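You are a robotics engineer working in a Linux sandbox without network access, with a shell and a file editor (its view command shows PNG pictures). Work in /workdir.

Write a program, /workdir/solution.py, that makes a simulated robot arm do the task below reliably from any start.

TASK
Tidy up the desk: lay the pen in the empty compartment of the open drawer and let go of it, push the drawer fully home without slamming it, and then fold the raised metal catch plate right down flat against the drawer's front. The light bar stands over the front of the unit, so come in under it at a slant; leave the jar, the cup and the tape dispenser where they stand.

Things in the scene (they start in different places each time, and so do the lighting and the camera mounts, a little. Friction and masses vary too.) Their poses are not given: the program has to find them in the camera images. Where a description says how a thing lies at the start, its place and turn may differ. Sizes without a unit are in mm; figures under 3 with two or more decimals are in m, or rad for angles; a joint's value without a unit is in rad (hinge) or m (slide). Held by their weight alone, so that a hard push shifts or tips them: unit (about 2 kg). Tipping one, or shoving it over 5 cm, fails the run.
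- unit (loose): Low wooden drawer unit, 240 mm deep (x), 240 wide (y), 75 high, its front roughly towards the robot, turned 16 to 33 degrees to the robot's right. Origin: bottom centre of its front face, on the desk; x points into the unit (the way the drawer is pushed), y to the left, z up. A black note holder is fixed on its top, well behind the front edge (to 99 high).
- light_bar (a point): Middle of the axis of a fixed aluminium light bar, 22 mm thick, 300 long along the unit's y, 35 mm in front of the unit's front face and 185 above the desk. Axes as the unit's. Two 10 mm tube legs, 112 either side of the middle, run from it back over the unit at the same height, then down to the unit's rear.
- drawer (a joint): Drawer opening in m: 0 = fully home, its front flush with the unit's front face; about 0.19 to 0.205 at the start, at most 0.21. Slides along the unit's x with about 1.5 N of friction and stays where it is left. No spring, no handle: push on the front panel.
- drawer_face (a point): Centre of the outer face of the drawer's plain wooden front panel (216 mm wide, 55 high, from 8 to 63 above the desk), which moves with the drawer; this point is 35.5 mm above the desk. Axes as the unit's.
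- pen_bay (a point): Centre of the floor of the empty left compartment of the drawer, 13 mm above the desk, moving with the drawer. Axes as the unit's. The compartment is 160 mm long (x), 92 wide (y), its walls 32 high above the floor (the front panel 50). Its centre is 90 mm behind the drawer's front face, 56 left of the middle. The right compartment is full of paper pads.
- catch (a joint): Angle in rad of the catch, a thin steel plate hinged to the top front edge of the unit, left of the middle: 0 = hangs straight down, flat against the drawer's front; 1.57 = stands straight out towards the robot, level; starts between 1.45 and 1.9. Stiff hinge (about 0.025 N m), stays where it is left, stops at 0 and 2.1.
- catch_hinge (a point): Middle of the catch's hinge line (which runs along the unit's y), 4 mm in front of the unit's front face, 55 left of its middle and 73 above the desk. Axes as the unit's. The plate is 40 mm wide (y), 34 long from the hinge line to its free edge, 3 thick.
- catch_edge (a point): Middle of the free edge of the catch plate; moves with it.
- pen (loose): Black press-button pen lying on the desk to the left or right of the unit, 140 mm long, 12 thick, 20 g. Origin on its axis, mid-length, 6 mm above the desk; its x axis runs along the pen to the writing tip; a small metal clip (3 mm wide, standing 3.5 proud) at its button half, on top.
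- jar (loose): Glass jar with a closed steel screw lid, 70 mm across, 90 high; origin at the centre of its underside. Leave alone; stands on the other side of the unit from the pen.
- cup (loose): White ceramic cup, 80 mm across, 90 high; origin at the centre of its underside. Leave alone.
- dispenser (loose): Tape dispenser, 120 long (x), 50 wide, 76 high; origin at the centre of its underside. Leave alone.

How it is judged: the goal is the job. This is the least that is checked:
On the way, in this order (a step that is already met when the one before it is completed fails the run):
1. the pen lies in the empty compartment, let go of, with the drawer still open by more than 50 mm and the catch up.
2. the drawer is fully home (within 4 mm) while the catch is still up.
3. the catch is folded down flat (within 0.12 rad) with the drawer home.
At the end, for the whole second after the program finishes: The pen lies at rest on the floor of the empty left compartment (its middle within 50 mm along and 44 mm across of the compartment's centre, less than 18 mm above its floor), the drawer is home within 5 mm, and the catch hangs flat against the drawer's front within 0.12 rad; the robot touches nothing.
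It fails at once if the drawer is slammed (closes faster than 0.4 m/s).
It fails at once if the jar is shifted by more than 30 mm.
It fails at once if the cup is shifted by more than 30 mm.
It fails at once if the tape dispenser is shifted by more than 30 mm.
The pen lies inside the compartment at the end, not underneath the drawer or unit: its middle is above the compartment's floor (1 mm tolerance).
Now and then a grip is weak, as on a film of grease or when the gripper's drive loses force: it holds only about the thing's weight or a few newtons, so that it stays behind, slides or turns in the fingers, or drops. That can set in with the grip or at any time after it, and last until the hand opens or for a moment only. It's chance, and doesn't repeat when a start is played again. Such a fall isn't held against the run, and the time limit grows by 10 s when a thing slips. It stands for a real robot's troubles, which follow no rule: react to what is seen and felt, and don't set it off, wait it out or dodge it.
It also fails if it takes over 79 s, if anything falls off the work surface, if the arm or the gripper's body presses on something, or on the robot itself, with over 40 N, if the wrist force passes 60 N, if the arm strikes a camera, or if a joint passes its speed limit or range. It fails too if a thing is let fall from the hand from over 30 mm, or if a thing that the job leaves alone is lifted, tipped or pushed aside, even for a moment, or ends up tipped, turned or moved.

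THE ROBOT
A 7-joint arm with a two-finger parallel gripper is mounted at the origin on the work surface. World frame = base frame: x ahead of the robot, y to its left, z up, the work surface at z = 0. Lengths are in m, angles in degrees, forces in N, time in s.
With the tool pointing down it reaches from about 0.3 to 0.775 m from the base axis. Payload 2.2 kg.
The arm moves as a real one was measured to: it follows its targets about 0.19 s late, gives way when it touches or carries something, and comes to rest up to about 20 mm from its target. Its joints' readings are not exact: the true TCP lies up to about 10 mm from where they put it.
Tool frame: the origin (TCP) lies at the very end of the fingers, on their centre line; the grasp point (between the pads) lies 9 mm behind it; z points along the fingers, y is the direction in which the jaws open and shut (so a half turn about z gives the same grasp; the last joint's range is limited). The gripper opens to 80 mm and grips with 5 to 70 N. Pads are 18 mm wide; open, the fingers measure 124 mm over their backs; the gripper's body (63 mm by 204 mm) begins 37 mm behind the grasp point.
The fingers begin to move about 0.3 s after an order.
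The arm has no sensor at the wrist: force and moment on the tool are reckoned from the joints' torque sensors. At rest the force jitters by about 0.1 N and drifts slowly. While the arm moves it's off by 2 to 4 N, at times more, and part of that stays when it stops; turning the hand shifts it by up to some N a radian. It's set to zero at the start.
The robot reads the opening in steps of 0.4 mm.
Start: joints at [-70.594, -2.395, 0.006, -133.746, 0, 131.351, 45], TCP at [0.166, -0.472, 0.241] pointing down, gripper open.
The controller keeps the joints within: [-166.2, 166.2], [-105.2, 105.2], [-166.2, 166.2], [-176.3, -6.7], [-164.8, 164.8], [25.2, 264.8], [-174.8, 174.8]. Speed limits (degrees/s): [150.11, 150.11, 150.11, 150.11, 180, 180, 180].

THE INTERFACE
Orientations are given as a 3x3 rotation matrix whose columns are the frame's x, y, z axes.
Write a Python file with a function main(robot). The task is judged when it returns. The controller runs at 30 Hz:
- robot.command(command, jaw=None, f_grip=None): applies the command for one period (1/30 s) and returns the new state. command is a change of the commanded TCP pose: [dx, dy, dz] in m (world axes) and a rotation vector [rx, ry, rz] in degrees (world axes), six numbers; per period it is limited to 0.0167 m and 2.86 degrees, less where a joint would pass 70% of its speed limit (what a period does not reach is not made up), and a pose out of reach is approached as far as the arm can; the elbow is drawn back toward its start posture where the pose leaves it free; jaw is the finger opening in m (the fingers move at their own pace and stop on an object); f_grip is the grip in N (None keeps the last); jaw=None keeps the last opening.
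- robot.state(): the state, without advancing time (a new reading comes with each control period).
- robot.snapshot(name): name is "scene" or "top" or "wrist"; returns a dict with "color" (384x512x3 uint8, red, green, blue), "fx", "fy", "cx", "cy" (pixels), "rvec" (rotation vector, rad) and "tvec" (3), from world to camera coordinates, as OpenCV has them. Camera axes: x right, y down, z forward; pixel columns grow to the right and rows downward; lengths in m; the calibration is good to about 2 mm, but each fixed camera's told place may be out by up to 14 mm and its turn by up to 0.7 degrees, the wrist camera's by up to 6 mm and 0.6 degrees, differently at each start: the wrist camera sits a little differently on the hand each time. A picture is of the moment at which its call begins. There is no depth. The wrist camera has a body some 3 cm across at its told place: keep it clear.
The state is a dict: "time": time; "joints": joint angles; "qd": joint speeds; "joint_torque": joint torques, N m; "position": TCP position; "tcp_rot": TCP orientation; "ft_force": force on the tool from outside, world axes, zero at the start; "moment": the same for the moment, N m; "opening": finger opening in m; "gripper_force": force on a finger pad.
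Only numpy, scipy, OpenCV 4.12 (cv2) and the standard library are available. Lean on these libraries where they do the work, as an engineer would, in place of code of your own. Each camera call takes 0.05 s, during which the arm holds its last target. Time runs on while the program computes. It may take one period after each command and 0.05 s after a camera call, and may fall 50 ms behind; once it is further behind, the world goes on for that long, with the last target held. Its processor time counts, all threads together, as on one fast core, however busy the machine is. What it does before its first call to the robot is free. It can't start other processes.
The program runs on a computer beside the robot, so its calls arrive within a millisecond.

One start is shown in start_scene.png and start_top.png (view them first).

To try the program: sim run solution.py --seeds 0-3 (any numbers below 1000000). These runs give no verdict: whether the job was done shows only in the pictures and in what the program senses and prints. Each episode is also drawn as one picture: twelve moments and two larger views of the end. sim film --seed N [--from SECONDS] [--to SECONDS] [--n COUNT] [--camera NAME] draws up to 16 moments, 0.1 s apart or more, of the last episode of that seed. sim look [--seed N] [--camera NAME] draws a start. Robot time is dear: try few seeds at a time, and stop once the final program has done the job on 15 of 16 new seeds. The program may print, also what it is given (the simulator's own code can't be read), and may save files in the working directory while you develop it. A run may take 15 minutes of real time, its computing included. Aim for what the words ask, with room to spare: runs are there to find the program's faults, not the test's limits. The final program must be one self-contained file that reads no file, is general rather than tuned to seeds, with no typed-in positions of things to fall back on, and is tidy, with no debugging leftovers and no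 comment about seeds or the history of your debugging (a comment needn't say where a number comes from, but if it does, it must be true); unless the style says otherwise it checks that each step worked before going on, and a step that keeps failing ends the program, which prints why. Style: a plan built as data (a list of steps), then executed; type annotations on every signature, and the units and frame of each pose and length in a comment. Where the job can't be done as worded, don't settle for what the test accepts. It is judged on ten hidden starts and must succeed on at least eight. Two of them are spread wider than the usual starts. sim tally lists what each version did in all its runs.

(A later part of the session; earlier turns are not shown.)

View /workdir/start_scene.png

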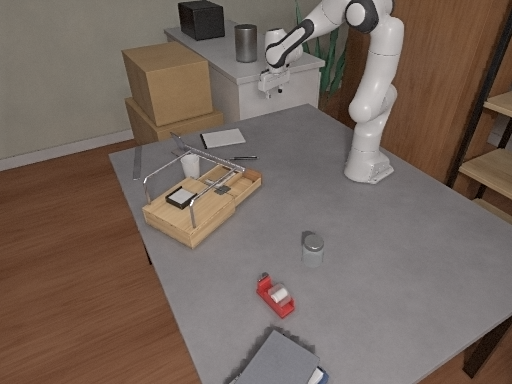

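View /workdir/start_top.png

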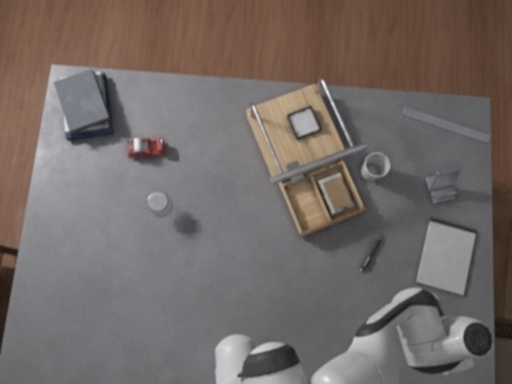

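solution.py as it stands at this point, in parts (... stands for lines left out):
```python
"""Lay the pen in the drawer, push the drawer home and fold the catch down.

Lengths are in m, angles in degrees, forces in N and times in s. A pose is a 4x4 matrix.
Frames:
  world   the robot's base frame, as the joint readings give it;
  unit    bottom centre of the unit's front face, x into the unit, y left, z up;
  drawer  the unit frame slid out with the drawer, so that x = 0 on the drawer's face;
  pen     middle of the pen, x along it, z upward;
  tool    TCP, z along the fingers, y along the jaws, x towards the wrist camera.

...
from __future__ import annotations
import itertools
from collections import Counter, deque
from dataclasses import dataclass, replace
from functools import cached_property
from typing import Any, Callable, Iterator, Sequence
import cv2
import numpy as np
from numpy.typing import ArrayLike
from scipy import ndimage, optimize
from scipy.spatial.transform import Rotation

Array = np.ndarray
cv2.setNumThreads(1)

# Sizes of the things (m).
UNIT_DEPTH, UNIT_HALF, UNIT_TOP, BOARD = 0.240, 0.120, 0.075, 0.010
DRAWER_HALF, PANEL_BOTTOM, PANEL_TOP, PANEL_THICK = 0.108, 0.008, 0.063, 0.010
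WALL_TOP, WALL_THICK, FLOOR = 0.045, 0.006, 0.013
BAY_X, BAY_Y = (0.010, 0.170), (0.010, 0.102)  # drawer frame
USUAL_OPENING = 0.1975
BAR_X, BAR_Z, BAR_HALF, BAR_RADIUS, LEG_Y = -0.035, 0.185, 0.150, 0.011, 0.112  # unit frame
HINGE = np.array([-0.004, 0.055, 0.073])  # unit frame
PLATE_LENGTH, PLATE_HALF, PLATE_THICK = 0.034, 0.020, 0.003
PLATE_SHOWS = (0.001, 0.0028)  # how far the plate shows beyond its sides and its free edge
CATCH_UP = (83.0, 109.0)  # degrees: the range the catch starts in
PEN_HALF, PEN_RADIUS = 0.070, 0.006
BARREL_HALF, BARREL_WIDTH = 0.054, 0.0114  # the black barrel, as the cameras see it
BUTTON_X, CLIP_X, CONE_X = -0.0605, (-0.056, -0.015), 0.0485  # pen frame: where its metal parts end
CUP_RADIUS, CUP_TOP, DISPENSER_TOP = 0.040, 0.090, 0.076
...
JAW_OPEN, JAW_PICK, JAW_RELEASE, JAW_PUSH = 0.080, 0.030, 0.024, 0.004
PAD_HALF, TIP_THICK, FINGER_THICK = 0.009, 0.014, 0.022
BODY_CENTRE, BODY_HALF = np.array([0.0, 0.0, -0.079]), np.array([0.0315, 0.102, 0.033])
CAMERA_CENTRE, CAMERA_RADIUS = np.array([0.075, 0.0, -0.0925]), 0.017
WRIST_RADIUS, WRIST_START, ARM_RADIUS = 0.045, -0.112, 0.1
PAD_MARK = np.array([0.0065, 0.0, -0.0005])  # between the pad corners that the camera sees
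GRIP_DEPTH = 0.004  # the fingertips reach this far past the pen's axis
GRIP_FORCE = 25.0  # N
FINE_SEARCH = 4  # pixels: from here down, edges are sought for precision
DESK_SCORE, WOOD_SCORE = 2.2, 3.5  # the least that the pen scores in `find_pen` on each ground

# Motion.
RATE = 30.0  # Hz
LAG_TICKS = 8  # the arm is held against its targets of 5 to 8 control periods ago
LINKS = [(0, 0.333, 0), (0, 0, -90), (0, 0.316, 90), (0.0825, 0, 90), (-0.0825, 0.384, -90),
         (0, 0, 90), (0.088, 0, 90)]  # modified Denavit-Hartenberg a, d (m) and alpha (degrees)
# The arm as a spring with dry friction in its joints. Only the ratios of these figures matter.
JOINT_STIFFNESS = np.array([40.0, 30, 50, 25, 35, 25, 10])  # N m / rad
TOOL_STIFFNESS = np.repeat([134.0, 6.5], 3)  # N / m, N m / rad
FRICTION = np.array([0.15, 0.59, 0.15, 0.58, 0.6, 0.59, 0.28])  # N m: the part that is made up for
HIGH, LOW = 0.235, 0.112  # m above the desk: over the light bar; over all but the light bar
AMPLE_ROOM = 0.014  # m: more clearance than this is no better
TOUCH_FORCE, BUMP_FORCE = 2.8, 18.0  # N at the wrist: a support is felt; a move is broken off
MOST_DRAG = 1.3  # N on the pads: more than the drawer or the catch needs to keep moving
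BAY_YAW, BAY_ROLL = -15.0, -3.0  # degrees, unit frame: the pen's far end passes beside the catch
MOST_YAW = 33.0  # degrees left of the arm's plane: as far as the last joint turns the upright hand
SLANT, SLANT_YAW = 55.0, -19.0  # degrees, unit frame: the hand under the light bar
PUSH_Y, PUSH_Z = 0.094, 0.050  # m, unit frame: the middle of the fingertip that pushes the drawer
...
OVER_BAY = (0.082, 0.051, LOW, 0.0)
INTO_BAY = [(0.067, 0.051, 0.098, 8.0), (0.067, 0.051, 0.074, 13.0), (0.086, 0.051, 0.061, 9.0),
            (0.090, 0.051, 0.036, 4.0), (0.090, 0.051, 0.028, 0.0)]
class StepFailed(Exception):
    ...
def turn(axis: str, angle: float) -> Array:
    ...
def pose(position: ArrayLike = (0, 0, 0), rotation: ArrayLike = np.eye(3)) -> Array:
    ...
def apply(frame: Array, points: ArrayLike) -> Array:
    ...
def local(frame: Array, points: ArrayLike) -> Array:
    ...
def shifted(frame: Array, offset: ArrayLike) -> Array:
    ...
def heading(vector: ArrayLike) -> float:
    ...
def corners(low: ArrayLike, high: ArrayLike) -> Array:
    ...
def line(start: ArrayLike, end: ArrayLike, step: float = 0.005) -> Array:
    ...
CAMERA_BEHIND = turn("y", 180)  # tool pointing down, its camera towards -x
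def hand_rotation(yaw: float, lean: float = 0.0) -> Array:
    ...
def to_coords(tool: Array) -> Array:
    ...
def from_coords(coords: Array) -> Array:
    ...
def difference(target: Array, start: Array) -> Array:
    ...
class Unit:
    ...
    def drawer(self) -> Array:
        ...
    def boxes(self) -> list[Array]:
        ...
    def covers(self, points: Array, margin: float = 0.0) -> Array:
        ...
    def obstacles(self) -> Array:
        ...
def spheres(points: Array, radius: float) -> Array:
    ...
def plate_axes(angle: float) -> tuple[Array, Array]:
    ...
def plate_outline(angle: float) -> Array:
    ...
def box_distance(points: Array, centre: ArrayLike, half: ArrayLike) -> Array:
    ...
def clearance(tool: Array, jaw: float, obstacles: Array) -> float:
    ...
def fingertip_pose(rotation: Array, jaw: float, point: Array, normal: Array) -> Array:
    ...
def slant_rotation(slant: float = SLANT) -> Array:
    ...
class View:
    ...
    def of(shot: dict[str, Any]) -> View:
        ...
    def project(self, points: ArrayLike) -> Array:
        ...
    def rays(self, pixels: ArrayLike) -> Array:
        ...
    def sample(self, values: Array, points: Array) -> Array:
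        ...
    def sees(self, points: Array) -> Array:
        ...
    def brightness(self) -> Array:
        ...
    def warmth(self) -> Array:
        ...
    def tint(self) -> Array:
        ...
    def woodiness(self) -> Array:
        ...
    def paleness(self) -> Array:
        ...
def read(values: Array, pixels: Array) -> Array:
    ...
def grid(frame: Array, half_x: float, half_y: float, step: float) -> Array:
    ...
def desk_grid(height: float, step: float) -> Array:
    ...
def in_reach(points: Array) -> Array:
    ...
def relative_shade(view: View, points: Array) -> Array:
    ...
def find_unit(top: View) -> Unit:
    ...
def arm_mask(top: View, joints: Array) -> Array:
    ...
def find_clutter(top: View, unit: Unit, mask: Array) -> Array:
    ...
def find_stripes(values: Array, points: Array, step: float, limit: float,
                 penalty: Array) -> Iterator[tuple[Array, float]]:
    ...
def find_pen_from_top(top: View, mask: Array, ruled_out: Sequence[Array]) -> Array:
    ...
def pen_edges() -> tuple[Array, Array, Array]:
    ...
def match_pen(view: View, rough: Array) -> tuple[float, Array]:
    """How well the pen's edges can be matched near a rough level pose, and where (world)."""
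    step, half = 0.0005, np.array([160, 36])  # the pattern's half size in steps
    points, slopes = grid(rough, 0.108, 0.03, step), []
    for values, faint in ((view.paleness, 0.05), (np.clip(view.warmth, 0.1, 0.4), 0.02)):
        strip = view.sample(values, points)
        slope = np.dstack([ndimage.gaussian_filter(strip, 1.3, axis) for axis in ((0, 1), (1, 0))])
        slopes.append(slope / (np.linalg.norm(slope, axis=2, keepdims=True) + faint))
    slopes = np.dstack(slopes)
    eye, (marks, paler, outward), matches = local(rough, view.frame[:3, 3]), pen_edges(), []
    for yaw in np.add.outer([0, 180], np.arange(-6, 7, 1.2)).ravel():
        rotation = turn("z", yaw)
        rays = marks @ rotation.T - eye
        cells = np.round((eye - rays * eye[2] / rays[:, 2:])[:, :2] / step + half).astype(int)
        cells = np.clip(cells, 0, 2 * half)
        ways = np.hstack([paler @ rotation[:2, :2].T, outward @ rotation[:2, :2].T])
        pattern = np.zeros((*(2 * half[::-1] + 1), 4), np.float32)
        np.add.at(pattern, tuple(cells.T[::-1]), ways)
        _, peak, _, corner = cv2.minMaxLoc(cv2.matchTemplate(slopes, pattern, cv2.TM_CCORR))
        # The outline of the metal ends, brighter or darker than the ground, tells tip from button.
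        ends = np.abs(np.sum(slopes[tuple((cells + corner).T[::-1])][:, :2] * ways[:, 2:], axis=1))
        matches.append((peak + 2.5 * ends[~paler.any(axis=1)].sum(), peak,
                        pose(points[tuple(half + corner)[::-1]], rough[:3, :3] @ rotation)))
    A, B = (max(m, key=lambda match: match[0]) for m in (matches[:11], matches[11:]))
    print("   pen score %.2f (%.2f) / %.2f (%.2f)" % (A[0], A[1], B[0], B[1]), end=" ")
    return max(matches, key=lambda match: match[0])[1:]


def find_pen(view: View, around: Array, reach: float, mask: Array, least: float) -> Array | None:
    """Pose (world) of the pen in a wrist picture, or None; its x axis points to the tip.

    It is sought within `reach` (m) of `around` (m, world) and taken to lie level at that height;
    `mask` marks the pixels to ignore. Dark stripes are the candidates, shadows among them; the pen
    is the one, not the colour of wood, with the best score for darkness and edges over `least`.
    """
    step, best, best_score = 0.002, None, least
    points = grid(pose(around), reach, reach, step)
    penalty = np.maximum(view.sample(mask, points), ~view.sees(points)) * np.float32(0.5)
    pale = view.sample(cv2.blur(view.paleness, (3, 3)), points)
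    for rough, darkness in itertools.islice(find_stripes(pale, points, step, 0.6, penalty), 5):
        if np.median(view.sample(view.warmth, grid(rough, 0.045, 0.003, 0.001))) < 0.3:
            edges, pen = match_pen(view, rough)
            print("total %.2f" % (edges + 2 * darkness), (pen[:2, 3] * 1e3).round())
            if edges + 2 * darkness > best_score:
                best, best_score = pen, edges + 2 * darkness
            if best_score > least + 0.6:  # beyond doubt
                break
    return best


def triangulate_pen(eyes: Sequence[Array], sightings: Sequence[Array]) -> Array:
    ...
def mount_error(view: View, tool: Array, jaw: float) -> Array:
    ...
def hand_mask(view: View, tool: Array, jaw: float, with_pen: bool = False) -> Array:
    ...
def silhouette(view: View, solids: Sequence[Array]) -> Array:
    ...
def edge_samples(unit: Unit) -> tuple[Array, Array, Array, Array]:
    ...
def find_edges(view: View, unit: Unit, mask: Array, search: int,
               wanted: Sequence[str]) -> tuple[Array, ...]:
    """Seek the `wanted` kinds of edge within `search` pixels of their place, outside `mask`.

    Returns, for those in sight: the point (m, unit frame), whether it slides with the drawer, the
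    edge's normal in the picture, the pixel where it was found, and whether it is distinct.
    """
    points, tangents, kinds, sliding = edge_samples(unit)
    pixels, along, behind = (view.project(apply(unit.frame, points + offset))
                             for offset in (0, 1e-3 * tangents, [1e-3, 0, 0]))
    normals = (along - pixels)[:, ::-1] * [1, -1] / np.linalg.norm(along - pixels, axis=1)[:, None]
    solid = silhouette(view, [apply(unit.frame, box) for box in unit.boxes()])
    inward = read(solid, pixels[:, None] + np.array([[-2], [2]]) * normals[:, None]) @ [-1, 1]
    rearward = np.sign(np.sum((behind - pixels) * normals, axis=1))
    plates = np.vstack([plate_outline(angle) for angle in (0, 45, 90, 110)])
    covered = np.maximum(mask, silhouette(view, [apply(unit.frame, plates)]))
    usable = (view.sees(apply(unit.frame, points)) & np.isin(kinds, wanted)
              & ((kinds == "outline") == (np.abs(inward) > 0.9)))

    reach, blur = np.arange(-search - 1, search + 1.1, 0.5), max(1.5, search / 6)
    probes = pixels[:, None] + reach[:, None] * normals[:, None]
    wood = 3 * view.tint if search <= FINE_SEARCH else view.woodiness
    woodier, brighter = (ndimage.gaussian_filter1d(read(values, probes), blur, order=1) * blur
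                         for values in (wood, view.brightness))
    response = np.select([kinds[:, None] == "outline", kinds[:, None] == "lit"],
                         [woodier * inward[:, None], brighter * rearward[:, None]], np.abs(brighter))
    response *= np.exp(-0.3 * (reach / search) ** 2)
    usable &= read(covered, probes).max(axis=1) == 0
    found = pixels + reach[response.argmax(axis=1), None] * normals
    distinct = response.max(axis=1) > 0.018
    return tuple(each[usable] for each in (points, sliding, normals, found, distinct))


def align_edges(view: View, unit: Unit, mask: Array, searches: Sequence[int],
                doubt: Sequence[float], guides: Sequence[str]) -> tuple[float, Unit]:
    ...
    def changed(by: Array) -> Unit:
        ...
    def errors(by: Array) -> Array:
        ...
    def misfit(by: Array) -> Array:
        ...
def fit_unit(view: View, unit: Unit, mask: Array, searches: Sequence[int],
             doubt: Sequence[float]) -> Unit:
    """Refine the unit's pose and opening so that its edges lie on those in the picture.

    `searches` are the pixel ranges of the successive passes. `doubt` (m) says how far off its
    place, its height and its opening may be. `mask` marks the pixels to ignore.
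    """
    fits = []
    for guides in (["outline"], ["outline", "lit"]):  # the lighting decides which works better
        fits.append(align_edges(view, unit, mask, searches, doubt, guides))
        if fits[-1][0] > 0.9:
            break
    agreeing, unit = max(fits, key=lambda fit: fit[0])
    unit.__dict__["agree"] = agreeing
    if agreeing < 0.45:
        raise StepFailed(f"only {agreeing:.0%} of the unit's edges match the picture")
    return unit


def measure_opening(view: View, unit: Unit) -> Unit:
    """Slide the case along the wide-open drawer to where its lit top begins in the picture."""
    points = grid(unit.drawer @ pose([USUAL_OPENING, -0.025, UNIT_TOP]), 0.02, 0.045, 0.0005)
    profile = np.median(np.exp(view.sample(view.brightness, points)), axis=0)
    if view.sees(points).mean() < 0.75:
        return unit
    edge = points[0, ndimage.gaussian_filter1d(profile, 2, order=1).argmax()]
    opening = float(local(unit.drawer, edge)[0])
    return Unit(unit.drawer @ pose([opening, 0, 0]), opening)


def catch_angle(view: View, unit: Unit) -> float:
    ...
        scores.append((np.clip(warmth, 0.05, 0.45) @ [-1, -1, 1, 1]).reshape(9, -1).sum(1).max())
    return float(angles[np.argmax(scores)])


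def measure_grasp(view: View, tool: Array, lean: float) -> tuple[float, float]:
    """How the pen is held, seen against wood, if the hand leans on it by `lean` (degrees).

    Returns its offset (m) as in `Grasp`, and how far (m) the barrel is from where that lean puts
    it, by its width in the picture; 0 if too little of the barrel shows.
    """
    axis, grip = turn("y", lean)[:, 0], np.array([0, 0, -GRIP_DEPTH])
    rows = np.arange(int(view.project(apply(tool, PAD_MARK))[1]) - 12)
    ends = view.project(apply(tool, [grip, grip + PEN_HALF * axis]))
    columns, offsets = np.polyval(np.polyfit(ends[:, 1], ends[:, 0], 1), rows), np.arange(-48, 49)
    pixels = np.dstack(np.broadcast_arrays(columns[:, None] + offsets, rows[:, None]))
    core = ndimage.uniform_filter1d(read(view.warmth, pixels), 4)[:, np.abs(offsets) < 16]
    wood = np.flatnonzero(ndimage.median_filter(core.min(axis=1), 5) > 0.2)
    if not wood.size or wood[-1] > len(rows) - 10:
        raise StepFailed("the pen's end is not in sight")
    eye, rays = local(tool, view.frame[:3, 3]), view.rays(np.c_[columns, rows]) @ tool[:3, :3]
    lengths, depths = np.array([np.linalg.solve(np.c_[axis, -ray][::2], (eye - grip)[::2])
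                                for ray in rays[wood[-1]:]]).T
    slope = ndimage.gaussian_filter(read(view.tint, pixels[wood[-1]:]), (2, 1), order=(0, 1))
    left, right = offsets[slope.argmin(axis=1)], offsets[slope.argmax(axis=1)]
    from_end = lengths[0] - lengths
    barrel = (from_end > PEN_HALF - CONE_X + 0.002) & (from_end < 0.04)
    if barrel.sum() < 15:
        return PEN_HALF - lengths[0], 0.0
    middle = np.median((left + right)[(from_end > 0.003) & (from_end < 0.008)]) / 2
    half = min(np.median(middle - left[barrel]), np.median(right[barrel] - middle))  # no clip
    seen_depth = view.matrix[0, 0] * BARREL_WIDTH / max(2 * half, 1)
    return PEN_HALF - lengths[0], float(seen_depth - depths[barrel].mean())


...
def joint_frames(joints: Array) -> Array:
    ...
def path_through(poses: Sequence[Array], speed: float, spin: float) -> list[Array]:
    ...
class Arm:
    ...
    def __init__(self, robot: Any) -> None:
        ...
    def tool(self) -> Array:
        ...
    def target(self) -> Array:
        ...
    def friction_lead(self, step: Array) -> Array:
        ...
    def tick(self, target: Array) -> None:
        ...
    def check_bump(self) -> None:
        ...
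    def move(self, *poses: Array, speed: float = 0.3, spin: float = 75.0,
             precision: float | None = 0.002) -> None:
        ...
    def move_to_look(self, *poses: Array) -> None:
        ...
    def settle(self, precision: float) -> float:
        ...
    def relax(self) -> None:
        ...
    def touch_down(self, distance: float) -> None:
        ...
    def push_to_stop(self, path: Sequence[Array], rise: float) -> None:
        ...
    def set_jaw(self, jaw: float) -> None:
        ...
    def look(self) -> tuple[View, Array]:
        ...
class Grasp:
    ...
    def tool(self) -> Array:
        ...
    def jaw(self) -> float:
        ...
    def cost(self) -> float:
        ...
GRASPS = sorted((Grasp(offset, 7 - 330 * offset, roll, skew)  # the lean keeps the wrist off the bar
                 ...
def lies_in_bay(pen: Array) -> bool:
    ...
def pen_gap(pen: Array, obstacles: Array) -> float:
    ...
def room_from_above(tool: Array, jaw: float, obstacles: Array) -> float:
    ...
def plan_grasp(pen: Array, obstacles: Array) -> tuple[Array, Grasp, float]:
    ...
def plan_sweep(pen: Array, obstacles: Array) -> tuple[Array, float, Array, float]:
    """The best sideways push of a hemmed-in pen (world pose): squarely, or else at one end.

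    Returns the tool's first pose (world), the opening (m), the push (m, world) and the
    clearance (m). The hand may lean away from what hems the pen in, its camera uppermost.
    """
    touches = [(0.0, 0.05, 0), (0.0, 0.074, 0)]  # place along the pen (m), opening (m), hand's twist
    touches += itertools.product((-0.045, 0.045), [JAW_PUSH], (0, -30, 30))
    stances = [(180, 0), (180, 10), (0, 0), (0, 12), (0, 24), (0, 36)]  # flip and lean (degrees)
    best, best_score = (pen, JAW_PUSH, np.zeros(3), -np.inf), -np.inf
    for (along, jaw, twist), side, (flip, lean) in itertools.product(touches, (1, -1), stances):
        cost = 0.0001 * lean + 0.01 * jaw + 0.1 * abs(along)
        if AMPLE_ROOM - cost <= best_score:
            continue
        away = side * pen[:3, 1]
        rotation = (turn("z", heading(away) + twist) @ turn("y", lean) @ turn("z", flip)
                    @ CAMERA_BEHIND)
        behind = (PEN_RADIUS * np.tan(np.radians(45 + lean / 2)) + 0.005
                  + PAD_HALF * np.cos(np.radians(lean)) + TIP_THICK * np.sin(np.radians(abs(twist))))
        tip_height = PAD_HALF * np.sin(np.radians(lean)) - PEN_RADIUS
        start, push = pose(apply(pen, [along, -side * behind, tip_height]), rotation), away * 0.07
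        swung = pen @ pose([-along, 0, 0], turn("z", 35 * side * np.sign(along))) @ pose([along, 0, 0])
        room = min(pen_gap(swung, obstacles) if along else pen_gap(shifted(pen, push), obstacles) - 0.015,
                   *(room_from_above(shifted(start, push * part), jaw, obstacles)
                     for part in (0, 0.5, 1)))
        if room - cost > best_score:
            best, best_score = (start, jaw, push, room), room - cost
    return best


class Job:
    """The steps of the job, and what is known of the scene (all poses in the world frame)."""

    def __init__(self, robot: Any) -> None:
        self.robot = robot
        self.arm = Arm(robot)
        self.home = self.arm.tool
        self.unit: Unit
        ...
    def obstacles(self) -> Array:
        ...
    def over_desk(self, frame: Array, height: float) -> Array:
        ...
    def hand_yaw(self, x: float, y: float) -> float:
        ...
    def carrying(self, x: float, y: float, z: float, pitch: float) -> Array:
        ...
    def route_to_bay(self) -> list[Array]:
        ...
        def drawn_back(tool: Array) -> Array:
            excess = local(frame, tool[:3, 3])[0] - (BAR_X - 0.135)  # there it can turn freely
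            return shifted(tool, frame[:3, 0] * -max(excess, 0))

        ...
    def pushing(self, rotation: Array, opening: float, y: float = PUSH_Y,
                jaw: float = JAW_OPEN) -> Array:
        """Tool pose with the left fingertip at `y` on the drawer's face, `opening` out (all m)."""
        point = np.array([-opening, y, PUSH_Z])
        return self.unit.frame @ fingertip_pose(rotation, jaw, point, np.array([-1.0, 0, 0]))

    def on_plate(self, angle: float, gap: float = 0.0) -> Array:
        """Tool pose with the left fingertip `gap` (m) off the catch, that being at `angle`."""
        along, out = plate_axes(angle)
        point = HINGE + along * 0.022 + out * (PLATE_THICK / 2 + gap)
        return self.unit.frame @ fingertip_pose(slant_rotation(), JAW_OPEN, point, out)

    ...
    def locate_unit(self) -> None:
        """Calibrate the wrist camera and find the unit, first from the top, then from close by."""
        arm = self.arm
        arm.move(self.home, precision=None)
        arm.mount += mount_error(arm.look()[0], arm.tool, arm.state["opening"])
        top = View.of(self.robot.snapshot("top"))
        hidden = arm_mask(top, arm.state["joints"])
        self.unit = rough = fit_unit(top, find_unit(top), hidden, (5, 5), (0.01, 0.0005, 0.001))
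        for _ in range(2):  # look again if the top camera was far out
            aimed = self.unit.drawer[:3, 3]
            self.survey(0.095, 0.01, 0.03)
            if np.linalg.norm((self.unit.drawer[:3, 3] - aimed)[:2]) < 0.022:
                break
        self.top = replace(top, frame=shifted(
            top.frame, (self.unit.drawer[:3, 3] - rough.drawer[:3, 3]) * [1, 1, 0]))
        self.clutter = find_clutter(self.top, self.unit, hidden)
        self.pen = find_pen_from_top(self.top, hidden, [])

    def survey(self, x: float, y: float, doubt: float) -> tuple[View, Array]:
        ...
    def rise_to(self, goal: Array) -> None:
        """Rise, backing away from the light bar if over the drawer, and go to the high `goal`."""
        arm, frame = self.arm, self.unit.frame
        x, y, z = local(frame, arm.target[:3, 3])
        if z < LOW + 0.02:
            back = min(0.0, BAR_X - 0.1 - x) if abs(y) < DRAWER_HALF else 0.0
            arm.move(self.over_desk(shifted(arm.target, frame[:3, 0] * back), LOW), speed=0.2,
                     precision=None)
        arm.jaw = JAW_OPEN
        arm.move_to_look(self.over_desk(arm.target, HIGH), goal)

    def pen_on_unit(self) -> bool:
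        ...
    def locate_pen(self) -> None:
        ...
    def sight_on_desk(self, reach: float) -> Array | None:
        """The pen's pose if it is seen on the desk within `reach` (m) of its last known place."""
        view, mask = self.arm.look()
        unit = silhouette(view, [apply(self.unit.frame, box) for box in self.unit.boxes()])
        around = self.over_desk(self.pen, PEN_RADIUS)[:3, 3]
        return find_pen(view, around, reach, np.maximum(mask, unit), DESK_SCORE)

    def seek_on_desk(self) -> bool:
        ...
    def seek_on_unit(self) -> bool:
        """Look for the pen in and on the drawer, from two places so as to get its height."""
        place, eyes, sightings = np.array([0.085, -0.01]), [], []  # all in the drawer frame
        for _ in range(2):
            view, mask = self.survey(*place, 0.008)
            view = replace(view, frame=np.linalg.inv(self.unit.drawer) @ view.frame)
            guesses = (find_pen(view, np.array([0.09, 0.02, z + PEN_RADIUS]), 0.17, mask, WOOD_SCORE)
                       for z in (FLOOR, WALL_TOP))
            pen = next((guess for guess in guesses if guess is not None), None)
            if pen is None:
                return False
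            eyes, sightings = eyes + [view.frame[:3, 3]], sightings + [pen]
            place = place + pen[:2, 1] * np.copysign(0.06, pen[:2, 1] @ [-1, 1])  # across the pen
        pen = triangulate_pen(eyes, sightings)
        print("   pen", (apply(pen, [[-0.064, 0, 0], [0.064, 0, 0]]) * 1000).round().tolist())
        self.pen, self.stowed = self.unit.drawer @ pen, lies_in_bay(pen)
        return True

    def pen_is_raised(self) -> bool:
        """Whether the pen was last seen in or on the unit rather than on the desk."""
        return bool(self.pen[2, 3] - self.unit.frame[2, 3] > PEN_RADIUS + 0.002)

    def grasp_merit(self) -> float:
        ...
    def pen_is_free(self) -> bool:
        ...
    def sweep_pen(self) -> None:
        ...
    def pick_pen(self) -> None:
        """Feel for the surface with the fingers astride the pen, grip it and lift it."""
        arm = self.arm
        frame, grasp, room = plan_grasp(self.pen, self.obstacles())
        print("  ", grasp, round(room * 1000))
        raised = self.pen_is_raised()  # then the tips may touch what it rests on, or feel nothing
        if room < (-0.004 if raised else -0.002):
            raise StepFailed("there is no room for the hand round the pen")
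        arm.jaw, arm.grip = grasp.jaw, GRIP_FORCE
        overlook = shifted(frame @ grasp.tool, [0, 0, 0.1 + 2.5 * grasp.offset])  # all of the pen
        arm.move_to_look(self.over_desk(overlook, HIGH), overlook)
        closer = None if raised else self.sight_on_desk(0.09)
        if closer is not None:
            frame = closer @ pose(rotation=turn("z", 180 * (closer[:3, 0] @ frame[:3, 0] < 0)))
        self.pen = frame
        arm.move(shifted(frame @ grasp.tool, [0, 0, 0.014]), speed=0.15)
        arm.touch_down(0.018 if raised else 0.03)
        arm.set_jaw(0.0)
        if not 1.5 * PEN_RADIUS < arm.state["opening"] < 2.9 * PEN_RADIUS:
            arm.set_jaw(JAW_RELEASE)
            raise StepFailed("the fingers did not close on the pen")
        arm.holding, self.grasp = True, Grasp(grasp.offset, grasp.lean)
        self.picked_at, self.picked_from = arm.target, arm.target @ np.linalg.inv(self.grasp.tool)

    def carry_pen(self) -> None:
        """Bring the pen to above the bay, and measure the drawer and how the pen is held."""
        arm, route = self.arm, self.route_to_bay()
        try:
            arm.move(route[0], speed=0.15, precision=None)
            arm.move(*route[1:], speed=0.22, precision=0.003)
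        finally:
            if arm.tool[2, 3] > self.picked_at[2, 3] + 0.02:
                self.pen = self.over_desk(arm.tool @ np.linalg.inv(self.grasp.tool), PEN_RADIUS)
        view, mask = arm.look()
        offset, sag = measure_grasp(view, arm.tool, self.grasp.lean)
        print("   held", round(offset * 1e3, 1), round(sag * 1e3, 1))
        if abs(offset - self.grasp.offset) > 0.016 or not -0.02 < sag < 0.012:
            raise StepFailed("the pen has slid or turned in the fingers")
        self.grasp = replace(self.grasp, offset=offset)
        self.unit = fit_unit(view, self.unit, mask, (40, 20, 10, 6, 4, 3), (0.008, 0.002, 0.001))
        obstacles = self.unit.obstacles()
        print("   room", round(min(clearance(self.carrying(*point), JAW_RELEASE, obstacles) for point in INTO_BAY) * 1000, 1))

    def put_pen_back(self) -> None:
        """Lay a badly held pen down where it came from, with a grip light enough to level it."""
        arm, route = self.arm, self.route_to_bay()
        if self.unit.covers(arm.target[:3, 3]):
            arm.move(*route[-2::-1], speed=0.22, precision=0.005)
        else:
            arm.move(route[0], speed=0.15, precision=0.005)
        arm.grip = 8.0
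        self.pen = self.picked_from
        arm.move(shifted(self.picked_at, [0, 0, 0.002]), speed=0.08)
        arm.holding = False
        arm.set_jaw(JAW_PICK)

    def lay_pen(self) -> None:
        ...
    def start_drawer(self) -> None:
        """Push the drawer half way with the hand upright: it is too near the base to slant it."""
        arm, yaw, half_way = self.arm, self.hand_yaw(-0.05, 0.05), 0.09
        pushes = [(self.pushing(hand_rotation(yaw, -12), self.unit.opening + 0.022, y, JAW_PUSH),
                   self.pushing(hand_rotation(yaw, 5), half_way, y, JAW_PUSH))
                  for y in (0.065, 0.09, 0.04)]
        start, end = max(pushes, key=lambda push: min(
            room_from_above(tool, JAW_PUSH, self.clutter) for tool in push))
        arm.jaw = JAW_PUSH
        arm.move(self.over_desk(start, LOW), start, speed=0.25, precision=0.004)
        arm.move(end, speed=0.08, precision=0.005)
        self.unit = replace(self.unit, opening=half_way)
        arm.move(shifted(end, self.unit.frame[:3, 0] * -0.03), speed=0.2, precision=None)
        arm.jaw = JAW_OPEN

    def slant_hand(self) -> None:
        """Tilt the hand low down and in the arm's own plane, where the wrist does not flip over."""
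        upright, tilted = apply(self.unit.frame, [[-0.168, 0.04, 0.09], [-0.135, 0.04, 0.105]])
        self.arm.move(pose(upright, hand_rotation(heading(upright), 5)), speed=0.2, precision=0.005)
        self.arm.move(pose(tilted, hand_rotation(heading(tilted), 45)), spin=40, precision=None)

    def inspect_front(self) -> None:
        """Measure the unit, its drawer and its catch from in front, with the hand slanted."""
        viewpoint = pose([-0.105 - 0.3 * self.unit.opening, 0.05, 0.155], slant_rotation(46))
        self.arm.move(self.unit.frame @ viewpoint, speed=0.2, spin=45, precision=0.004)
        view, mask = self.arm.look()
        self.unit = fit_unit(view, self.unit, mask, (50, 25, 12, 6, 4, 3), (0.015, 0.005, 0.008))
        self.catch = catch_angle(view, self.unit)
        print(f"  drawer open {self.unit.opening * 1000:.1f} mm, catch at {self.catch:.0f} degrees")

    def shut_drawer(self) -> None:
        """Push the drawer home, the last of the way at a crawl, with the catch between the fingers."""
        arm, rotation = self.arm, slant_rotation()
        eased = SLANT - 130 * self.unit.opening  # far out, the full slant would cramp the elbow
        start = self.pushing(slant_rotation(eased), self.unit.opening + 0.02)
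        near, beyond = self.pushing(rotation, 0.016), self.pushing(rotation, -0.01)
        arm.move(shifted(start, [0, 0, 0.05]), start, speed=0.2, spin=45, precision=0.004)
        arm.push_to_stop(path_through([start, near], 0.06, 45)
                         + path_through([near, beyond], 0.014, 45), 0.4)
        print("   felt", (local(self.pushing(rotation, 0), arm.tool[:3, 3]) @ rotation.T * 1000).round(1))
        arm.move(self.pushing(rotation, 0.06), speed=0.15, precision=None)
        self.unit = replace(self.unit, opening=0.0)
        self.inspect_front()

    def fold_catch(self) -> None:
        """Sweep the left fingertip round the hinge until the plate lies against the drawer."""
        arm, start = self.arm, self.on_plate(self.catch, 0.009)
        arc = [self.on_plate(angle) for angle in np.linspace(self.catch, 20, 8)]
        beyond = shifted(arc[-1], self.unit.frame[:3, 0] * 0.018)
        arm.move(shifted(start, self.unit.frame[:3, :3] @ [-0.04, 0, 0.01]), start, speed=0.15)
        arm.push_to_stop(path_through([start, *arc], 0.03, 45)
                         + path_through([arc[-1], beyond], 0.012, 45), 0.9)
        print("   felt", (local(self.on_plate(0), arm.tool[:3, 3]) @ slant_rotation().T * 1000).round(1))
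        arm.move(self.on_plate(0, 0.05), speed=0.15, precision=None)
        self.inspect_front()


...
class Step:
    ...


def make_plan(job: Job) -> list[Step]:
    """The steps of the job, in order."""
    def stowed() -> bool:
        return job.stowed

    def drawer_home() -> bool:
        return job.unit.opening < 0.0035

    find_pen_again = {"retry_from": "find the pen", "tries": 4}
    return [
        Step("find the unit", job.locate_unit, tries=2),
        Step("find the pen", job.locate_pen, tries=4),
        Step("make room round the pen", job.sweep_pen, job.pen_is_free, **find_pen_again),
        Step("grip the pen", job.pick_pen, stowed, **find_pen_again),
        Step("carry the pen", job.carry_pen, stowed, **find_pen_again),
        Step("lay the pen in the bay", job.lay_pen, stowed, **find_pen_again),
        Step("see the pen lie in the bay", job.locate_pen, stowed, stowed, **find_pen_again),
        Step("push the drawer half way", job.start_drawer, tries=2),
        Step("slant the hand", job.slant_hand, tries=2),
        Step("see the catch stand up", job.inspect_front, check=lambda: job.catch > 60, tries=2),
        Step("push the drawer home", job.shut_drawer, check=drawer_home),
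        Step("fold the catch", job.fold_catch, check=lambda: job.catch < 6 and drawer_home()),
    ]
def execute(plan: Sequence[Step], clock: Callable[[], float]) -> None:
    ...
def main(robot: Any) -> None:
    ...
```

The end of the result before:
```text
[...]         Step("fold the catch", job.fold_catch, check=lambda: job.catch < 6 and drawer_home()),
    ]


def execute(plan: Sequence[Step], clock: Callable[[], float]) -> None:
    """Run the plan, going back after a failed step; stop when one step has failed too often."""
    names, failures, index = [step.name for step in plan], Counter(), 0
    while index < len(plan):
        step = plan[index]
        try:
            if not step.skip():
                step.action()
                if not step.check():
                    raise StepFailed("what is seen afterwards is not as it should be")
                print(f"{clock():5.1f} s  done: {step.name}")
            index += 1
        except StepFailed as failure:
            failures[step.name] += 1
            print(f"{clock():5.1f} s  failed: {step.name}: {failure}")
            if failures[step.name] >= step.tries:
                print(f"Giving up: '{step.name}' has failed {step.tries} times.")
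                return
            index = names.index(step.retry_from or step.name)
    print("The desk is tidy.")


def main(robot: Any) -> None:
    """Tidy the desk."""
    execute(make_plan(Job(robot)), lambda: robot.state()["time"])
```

```bash
cd /workdir && cp solution.py dev/solution_before_cleanup.py && cat > /tmp/clean.py <<'EOF'
s = open('solution.py').read()
def rep(a, b):
    global s
    assert s.count(a) == 1, (s.count(a), a)
    s = s.replace(a, b)

rep('''    A, B = (max(m, key=lambda match: match[0]) for m in (matches[:11], matches[11:]))
    print("   pen score %.2f (%.2f) / %.2f (%.2f)" % (A[0], A[1], B[0], B[1]), end=" ")
''', '')
rep('''            print("total %.2f" % (edges + 2 * darkness), (pen[:2, 3] * 1e3).round())
''', '')
rep('''    unit.__dict__["agree"] = agreeing
''', '')
rep('''        print("   pen", (apply(pen, [[-0.064, 0, 0], [0.064, 0, 0]]) * 1000).round().tolist())
        self.pen, self.stowed = self.unit.drawer @ pen, lies_in_bay(pen)
''', '''        self.pen, self.stowed = self.unit.drawer @ pen, lies_in_bay(pen)
        along, across, up = (pen[:3, 3] - [np.mean(BAY_X), np.mean(BAY_Y), FLOOR]) * 1000
        print(f"  pen {along:.0f} mm along, {across:.0f} across and {up:.0f} above the bay's centre")
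''')
rep('''        print("  ", grasp, round(room * 1000))
''', '')
rep('''        print("   held", round(offset * 1e3, 1), round(sag * 1e3, 1))
''', '')
rep('''        obstacles = self.unit.obstacles()
        print("   room", round(min(clearance(self.carrying(*point), JAW_RELEASE, obstacles) for point in INTO_BAY) * 1000, 1))
''', '')
rep('''        print("   felt", (local(self.pushing(rotation, 0), arm.tool[:3, 3]) @ rotation.T * 1000).round(1))
''', '')
rep('''        print("   felt", (local(self.on_plate(0), arm.tool[:3, 3]) @ slant_rotation().T * 1000).round(1))
''', '')
rep('''GRIP_FORCE = 25.0  # N
FINE_SEARCH''', '''GRIP_FORCE = 25.0  # N

# Vision.
FINE_SEARCH''')
rep('''    profile = np.median(np.exp(view.sample(view.brightness, points)), axis=0)
    if view.sees(points).mean() < 0.75:
        return unit
''', '''    if view.sees(points).mean() < 0.75:
        return unit
    profile = np.median(np.exp(view.sample(view.brightness, points)), axis=0)
''')
rep('''astride the pen, grip it and lift it."""''', '''astride the pen, and grip it."""''')
rep('''    Returns its offset (m) as in `Grasp`, and how far (m) the barrel is from where that lean puts
    it, by its width in the picture; 0 if too little of the barrel shows.
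''', '''    Returns its offset (m) as in `Grasp`, and its sag: how much further (m) the barrel is from the
    camera than that lean puts it, by its width in the picture; 0 if too little of it shows.
''')
rep('PEN_RADIUS + 0.002)\n\n    def grasp_merit', 'PEN_RADIUS + 0.005)\n\n    def grasp_merit')
open('solution.py','w').write(s)
EOF
python3 /tmp/clean.py; awk 'length>100{print FILENAME": "FNR": "length}' solution.py; python3 -m pyflakes solution.py 2>&1 | head; grep -n "print(" solution.py; sed -n 1,60p dev/mock.py
```

```text
solution.py: 633: 101
solution.py: 992: 101
solution.py: 1004: 101
solution.py: 1007: 103
solution.py: 1008: 106
solution.py: 1182: 101
solution.py: 1192: 101
solution.py: 1319: 103
1192:        print(f"  pen {along:.0f} mm along, {across:.0f} across and {up:.0f} above the bay's centre")
1316:        print(f"  drawer open {self.unit.opening * 1000:.1f} mm, catch at {self.catch:.0f} degrees")
1389:                print(f"{clock():5.1f} s  done: {step.name}")
1393:            print(f"{clock():5.1f} s  failed: {step.name}: {failure}")
1395:                print(f"Giving up: '{step.name}' has failed {step.tries} times.")
1398:    print("The desk is tidy.")
import sys,io,contextlib,pickle,os;os.environ['OMP_NUM_THREADS']=os.environ['OPENBLAS_NUM_THREADS']='1';sys.path[:0]=['dev','.']
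import numpy as np,kin,solution as S
from solution import *
from tune import Mock
L=pickle.load(open('data/layouts.pkl','rb'))
class World(Mock):
    def __init__(w,lay,slip=None):
        super().__init__();w.U,w.op,w.cl,w.P=lay;w.P=w.P.copy();w.P[2,3]=.006;w.U=w.U.copy();w.U[2,3]=0;w.held=None;w.F=np.zeros(3);w.pad=0;w.catch=100.;w.slip=slip;w.rec=[];w.j=[.08]*9;w.tg=None;w.drop=None
    def state(w): return dict(super().state(),ft_force=w.F,gripper_force=w.pad)
    def snapshot(w,n): w.t+=.2;return dict(color=np.zeros((384,512,3),np.uint8),fx=1,fy=1,cx=0,cy=0,rvec=np.zeros(3),tvec=np.zeros(3))
    def rest(w):
        u=Unit(w.U,w.op);w.P=pose([*w.P[:2,3],.019 if u.covers(w.P[:3,3]) else .006],turn('z',heading(w.P[:3,0])));w.held=None
    def command(w,c,jaw=None,f_grip=None):
        o=w.o;super().command(c,jaw);w.j.append(w.j[-1] if jaw is None else jaw);T=kin.fk(w.q)[-1];o+=np.clip(w.j[-9]-o,-.002,.002);u=Unit(w.U,w.op)
        p=local(w.P,T[:3,3])
        if w.held is None and o<.0112<=o+.0021 and abs(p[0])<.06 and abs(p[1])<.01 and p[2]<.004: a=np.cross(T[:3,1],[0,0,1.]);a*=np.sign(a@w.P[:3,0])/np.linalg.norm(a);w.P=pose(T[:3,3]*[1,1,0]-a*p[0]+[0,0,w.P[2,3]],np.c_[a,np.cross(-T[:3,2]+a*(a@T[:3,2]),a),-T[:3,2]+a*(a@T[:3,2])]);w.P[:3,:3]/=np.linalg.norm(w.P[:3,:3],axis=0);w.held=np.linalg.inv(T)@w.P;w.tg=w.tg or w.t
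        if w.held is not None:
            w.P=T@w.held
            if o>.013: w.rest()
            elif w.slip and w.t>w.tg+w.slip: w.slip=None;w.rest();w.drop=local(u.drawer,w.P[:3,3]);o=.011
            else: o=max(o,.0112)
        w.o=o;w.F=np.zeros(3);w.pad=0;x,y,z=local(w.U,T[:3,3])
        if z<(.014 if u.covers(T[:3,3]) else .001): w.F=np.array([0,0,6.])
        tip=local(w.U,apply(T,corners((-.009,o/2,0),(.009,o/2+.014,0))));lead=tip[tip[:,0].argmax()]
        if w.held is None and abs(lead[1])<.11 and lead[2]<.063 and -w.op<lead[0]<-w.op+.02: w.op=max(0,-lead[0]);w.pad=.8 if w.op else 2
        if o>.07 and .035<lead[1]<.075 and .035<lead[2]<.075 and lead[0]>-.025 and w.op==0: w.pad=2 if lead[0]>-.0055 else .7;w.catch=0
        if len(w.j)%3==0: w.rec.append((w.t,w.q.copy(),o,w.op,w.P.copy() if w.held is not None else None))
        return w.state()
def run(a):
    i,slip,warp=a;lay=list(L[i])
    if isinstance(warp,float): lay[3]=shifted(lay[3],lay[3][:3,3]*[1,1,0]*(warp/np.hypot(*lay[3][:2,3])-1));lay[2]=lay[2][np.linalg.norm(lay[2][:,:2]-lay[3][:2,3],axis=1)>.15]
    elif warp is not None:
        M=lay[0]@pose(warp[:2]+[0],turn('z',warp[2]))@np.linalg.inv(lay[0]);lay=[M@lay[0],lay[1],np.c_[apply(M,lay[2][:,:3]),lay[2][:,3]],M@lay[3]]
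    w=World(lay,slip);U=lambda *k:Unit(w.U,w.op)
    S.mount_error=lambda *k:np.zeros(3);S.find_unit=S.fit_unit=S.measure_opening=U;S.find_clutter=lambda *k:w.cl.copy();S.find_pen_from_top=lambda *k:w.P.copy()
    S.find_pen=lambda v,*k:None if (k[-1]>3)!=bool(U().covers(w.P[:3,3])) else v.frame@w.P;S.catch_angle=lambda *k:w.catch;S.arm_mask=S.hand_mask=S.silhouette=lambda *k:0
    S.triangulate_pen=lambda v,p:p[0]
    job=Job(w);S.measure_grasp=lambda *k:(job.grasp.offset,0);out=io.StringIO()
    sw=job.sweep_pen;lp=job.locate_pen
    def lp2():
        if sweeping[0]: w.P=job.pen.copy();sweeping[0]=False
        lp()
    def sw2(): sweeping[0]=True;sw();sweeping[0]=False
    sweeping=[False];job.locate_pen=lp2;job.sweep_pen=sw2
    with contextlib.redirect_stdout(out): execute(make_plan(job),lambda:w.t)
    R={k:(1,0) for k in('bar','cl','unit','pen','armbar','armcl','armdesk')};O0=Unit(w.U,lay[1]).obstacles();bar=O0[O0[:,3]>0]
    for t,q,o,op,P in w.rec:
        F=kin.fk(q);T=F[-1];Sp=kin.spheres(F);d=lambda O:(np.linalg.norm(Sp[:,None,:3]-O[None,:,:3],axis=2)-Sp[:,3:]-O[:,3]).min()
        v=dict(bar=clearance(T,o,bar),armbar=d(bar),armdesk=(Sp[:,2]-Sp[:,3]).min())
        if len(w.cl): v.update(cl=clearance(T,o,w.cl),armcl=d(w.cl))
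        if op==lay[1] and local(w.U,T[:3,3])[0]>-op-.005: v['unit']=clearance(T,o,O0[O0[:,3]==0])
        if P is not None: v['pen']=pen_gap(P,np.vstack([O0,w.cl]))
        for k in v: R[k]=min(R[k],(v[k],t))
    Q=np.array([r[1] for r in w.rec]);m=np.degrees(np.minimum(Q-kin.LO,kin.HI-Q).min(0))
    ph=[(float(l[:5]),l.split(': ')[1]) for l in out.getvalue().splitlines() if ' s  ' in l];name=lambda t:next((n[:14] for k,n in ph if t<=k),'')
    R={k:(v[0],v[1],name(v[1])) for k,v in R.items()};M=np.minimum(Q-kin.LO,kin.HI-Q).min(1);qn=name(w.rec[M.argmin()][0])
    if os.environ.get('V'):
        print(out.getvalue());[print('%.1f'%r[0],np.degrees(r[1]).round(),(local(w.U,kin.fk(r[1])[-1][:3,3])*1e3).round()) for r in w.rec[::4] if eval(os.environ['V'],dict(t=r[0]))]
    if max([kin.fk(r[1])[-1][2,3] for r in w.rec if r[4] is not None]+[0])>.2: out.write('HIGH')
    return i,w.t,R,m,out.getvalue(),w.drop,qn
```

```bash
cd /workdir && cat > /tmp/clean2.py <<'EOF'
s = open('solution.py').read()
def rep(a, b):
    global s
    assert s.count(a) == 1, (s.count(a), a)
    s = s.replace(a, b)

rep('''                         [woodier * inward[:, None], brighter * rearward[:, None]], np.abs(brighter))
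''', '''                         [woodier * inward[:, None], brighter * rearward[:, None]],
                         np.abs(brighter))
''')
rep('''    touches = [(0.0, 0.05, 0), (0.0, 0.074, 0)]  # place along the pen (m), opening (m), hand's twist
''', '''    # Each touch is a place along the pen (m), an opening (m) and the hand's twist (degrees).
    touches = [(0.0, 0.05, 0), (0.0, 0.074, 0)]
''')
rep('''        behind = (PEN_RADIUS * np.tan(np.radians(45 + lean / 2)) + 0.005
                  + PAD_HALF * np.cos(np.radians(lean)) + TIP_THICK * np.sin(np.radians(abs(twist))))
        tip_height = PAD_HALF * np.sin(np.radians(lean)) - PEN_RADIUS
''', '''        behind = (PEN_RADIUS * np.tan(np.radians(45 + lean / 2)) + 0.005  # m, pen frame
                  + PAD_HALF * np.cos(np.radians(lean))
                  + TIP_THICK * np.sin(np.radians(abs(twist))))
        tip_height = PAD_HALF * np.sin(np.radians(lean)) - PEN_RADIUS  # m, pen frame
''')
rep('''        swung = pen @ pose([-along, 0, 0], turn("z", 35 * side * np.sign(along))) @ pose([along, 0, 0])
        room = min(pen_gap(swung, obstacles) if along else pen_gap(shifted(pen, push), obstacles) - 0.015,
                   *(room_from_above(shifted(start, push * part), jaw, obstacles)
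                     for part in (0, 0.5, 1)))
''', '''        if along:  # the pen swings about its other end
            swing = pose([-along, 0, 0], turn("z", 35 * side * np.sign(along)))
            gap = pen_gap(pen @ swing @ pose([along, 0, 0]), obstacles)
        else:
            gap = pen_gap(shifted(pen, push), obstacles) - 0.015
        room = min(gap, *(room_from_above(shifted(start, push * part), jaw, obstacles)
                          for part in (0, 0.5, 1)))
''')
rep('''        place, eyes, sightings = np.array([0.085, -0.01]), [], []  # all in the drawer frame
''', '''        place, eyes, sightings = np.array([0.085, -0.01]), [], []  # all in m, drawer frame
''')
rep('''            guesses = (find_pen(view, np.array([0.09, 0.02, z + PEN_RADIUS]), 0.17, mask, WOOD_SCORE)
                       for z in (FLOOR, WALL_TOP))
''', '''            guesses = (find_pen(view, np.array([0.09, 0.02, z]), 0.17, mask, WOOD_SCORE)
                       for z in (FLOOR + PEN_RADIUS, WALL_TOP + PEN_RADIUS))
''')
rep('''        print(f"  pen {along:.0f} mm along, {across:.0f} across and {up:.0f} above the bay's centre")
''', '''        print(f"  pen at {along:.0f}, {across:.0f}, {up:.0f} mm from the middle of the bay's floor")
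''')
rep('''        along, across, up = (pen[:3, 3] - [np.mean(BAY_X), np.mean(BAY_Y), FLOOR]) * 1000
''', '''        along, across, up = (pen[:3, 3] - [np.mean(BAY_X), np.mean(BAY_Y), FLOOR]) * 1000  # mm
''')
rep('''"""Push the drawer home, the last of the way at a crawl, with the catch between the fingers."""''',
    '''"""Push the drawer home, ending at a crawl, with the catch between the open fingers."""''')

# units and frames of the inline figures
rep('''Lengths are in m, angles in degrees, forces in N and times in s. A pose is a 4x4 matrix.
''', '''Lengths are in m, speeds in m/s, angles in degrees, forces in N and times in s, unless a comment
says otherwise. A pose is a 4x4 matrix.
''')
rep('''UNIT_DEPTH, UNIT_HALF, UNIT_TOP, BOARD =''', '''UNIT_DEPTH, UNIT_HALF, UNIT_TOP, BOARD =''')
rep("# Sizes of the things (m).", "# Sizes of the things (m); their heights count from the desk.")
rep("USUAL_OPENING = 0.1975\n", "USUAL_OPENING = 0.1975  # the middle of the range that the drawer starts in\n")
rep('''        excess = local(frame, tool[:3, 3])[0] - (BAR_X - 0.135)  # there it can turn freely
''', '''        excess = local(frame, tool[:3, 3])[0] - (BAR_X - 0.135)  # m, unit frame: room to turn
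''')
rep('''        point = np.array([-opening, y, PUSH_Z])
''', '''        point = np.array([-opening, y, PUSH_Z])  # m, unit frame
''')
rep('''        point = HINGE + along * 0.022 + out * (PLATE_THICK / 2 + gap)
''', '''        point = HINGE + along * 0.022 + out * (PLATE_THICK / 2 + gap)  # m, unit frame
''')
rep('''            aimed = self.unit.drawer[:3, 3]
''', '''            aimed = self.unit.drawer[:3, 3]  # m, world
''')
rep('''        x, y, z = local(frame, arm.target[:3, 3])
''', '''        x, y, z = local(frame, arm.target[:3, 3])  # m, unit frame
''')
rep('''        around = self.over_desk(self.pen, PEN_RADIUS)[:3, 3]
''', '''        around = self.over_desk(self.pen, PEN_RADIUS)[:3, 3]  # m, world
''')
rep('''        overlook = shifted(frame @ grasp.tool, [0, 0, 0.1 + 2.5 * grasp.offset])  # all of the pen
''', '''        rise = 0.1 + 2.5 * grasp.offset  # m: high enough to see all of the pen
        overlook = shifted(frame @ grasp.tool, [0, 0, rise])
''')
rep('''        arm.grip = 8.0
''', '''        arm.grip = 8.0  # N
''')
rep('''        arm, yaw, half_way = self.arm, self.hand_yaw(-0.05, 0.05), 0.09
''', '''        arm, yaw = self.arm, self.hand_yaw(-0.05, 0.05)
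        half_way, places = 0.09, (0.065, 0.09, 0.04)  # m: the opening; y of the tip, unit frame
''')
rep('''                  for y in (0.065, 0.09, 0.04)]''', '''                  for y in places]''')
rep('''        upright, tilted = apply(self.unit.frame, [[-0.168, 0.04, 0.09], [-0.135, 0.04, 0.105]])
''', '''        places = [[-0.168, 0.04, 0.09], [-0.135, 0.04, 0.105]]  # m, unit frame
        upright, tilted = apply(self.unit.frame, places)
''')
rep('''        viewpoint = pose([-0.105 - 0.3 * self.unit.opening, 0.05, 0.155], slant_rotation(46))
        self.arm.move(self.unit.frame @ viewpoint, speed=0.2, spin=45, precision=0.004)
''', '''        place = [-0.105 - 0.3 * self.unit.opening, 0.05, 0.155]  # m, unit frame
        viewpoint = self.unit.frame @ pose(place, slant_rotation(46))
        self.arm.move(viewpoint, speed=0.2, spin=45, precision=0.004)
''')
rep('''        arm.move(shifted(start, self.unit.frame[:3, :3] @ [-0.04, 0, 0.01]), start, speed=0.15)
''', '''        lead_in = [-0.04, 0, 0.01]  # m, unit axes
        arm.move(shifted(start, self.unit.frame[:3, :3] @ lead_in), start, speed=0.15)
''')
rep('''    """The steps of the job, and what is known of the scene (all poses in the world frame)."""
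''', '''    """The steps of the job, and what is known of the scene.

    All poses, and the shifts (m) given to them, are in the world frame unless a comment says not.
    """
''')
rep('''        return job.unit.opening < 0.0035
''', '''        return job.unit.opening < 0.0035  # m

    def catch_up() -> bool:
        return job.catch > 60  # degrees

    def all_shut() -> bool:
        return job.catch < 6 and drawer_home()  # degrees
''')
rep('''        Step("see the catch stand up", job.inspect_front, check=lambda: job.catch > 60, tries=2),
        Step("push the drawer home", job.shut_drawer, check=drawer_home),
        Step("fold the catch", job.fold_catch, check=lambda: job.catch < 6 and drawer_home()),
''', '''        Step("see the drawer part shut and the catch up", job.inspect_front,
             check=lambda: drawer_started() and catch_up(), tries=2),
        Step("push the drawer home", job.shut_drawer, check=drawer_home),
        Step("fold the catch", job.fold_catch, check=all_shut),
''')
rep('''    def drawer_home() -> bool:''', '''    def drawer_started() -> bool:
        return job.unit.opening < 0.12  # m

    def drawer_home() -> bool:''')
open('solution.py','w').write(s)
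EOF
python3 /tmp/clean2.py; awk 'length>100{print FILENAME": "FNR": "length}' solution.py
python3 - <<'EOF'
import ast,re
src=open('/workdir/solution.py').read(); t=ast.parse(src)
names=set()
for n in ast.walk(t):
    if isinstance(n,(ast.FunctionDef,ast.ClassDef)): names.add(n.name)
    if isinstance(n,ast.FunctionDef):
        if n.returns is None or any(a.annotation is None and a.arg!='self' for a in n.args.args+n.args.kwonlyargs): print('unannotated',n.name)
for n in t.body:
    if isinstance(n,ast.Assign):
        for x in ast.walk(n.targets[0]):
            if isinstance(x,ast.Name): names.add(x.id)
    if isinstance(n,(ast.Import,ast.ImportFrom)):
        for a in n.names: names.add(a.asname or a.name)
print([n for n in names if len(re.findall(r'\b'+n+r'\b',src))<2])
EOF
python3 dev/mock.py "[(0,None,None),(1,None,None),(2,None,None),(3,3,None)]" | cut -c1-220
```

```text
['main', 'annotations']
multiprocessing.pool.RemoteTraceback: 
"""
Traceback (most recent call last):
  File "/workdir/dev/mock.py", line 30, in run
    i,slip,warp=a;lay=list(L[i])
                           ~^^^
KeyError: 1
"""

The above exception was the direct cause of the following exception:

Traceback (most recent call last):
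  File "/workdir/dev/mock.py", line 63, in <module>
    exec(sys.argv[2] if len(sys.argv)>2 else '');jobs=eval(sys.argv[1]);res=Pool(4).map(run,jobs,1)
                                                                            ~~~~~~~~~~~^^^^^^^^^^^^
KeyError: 1
```

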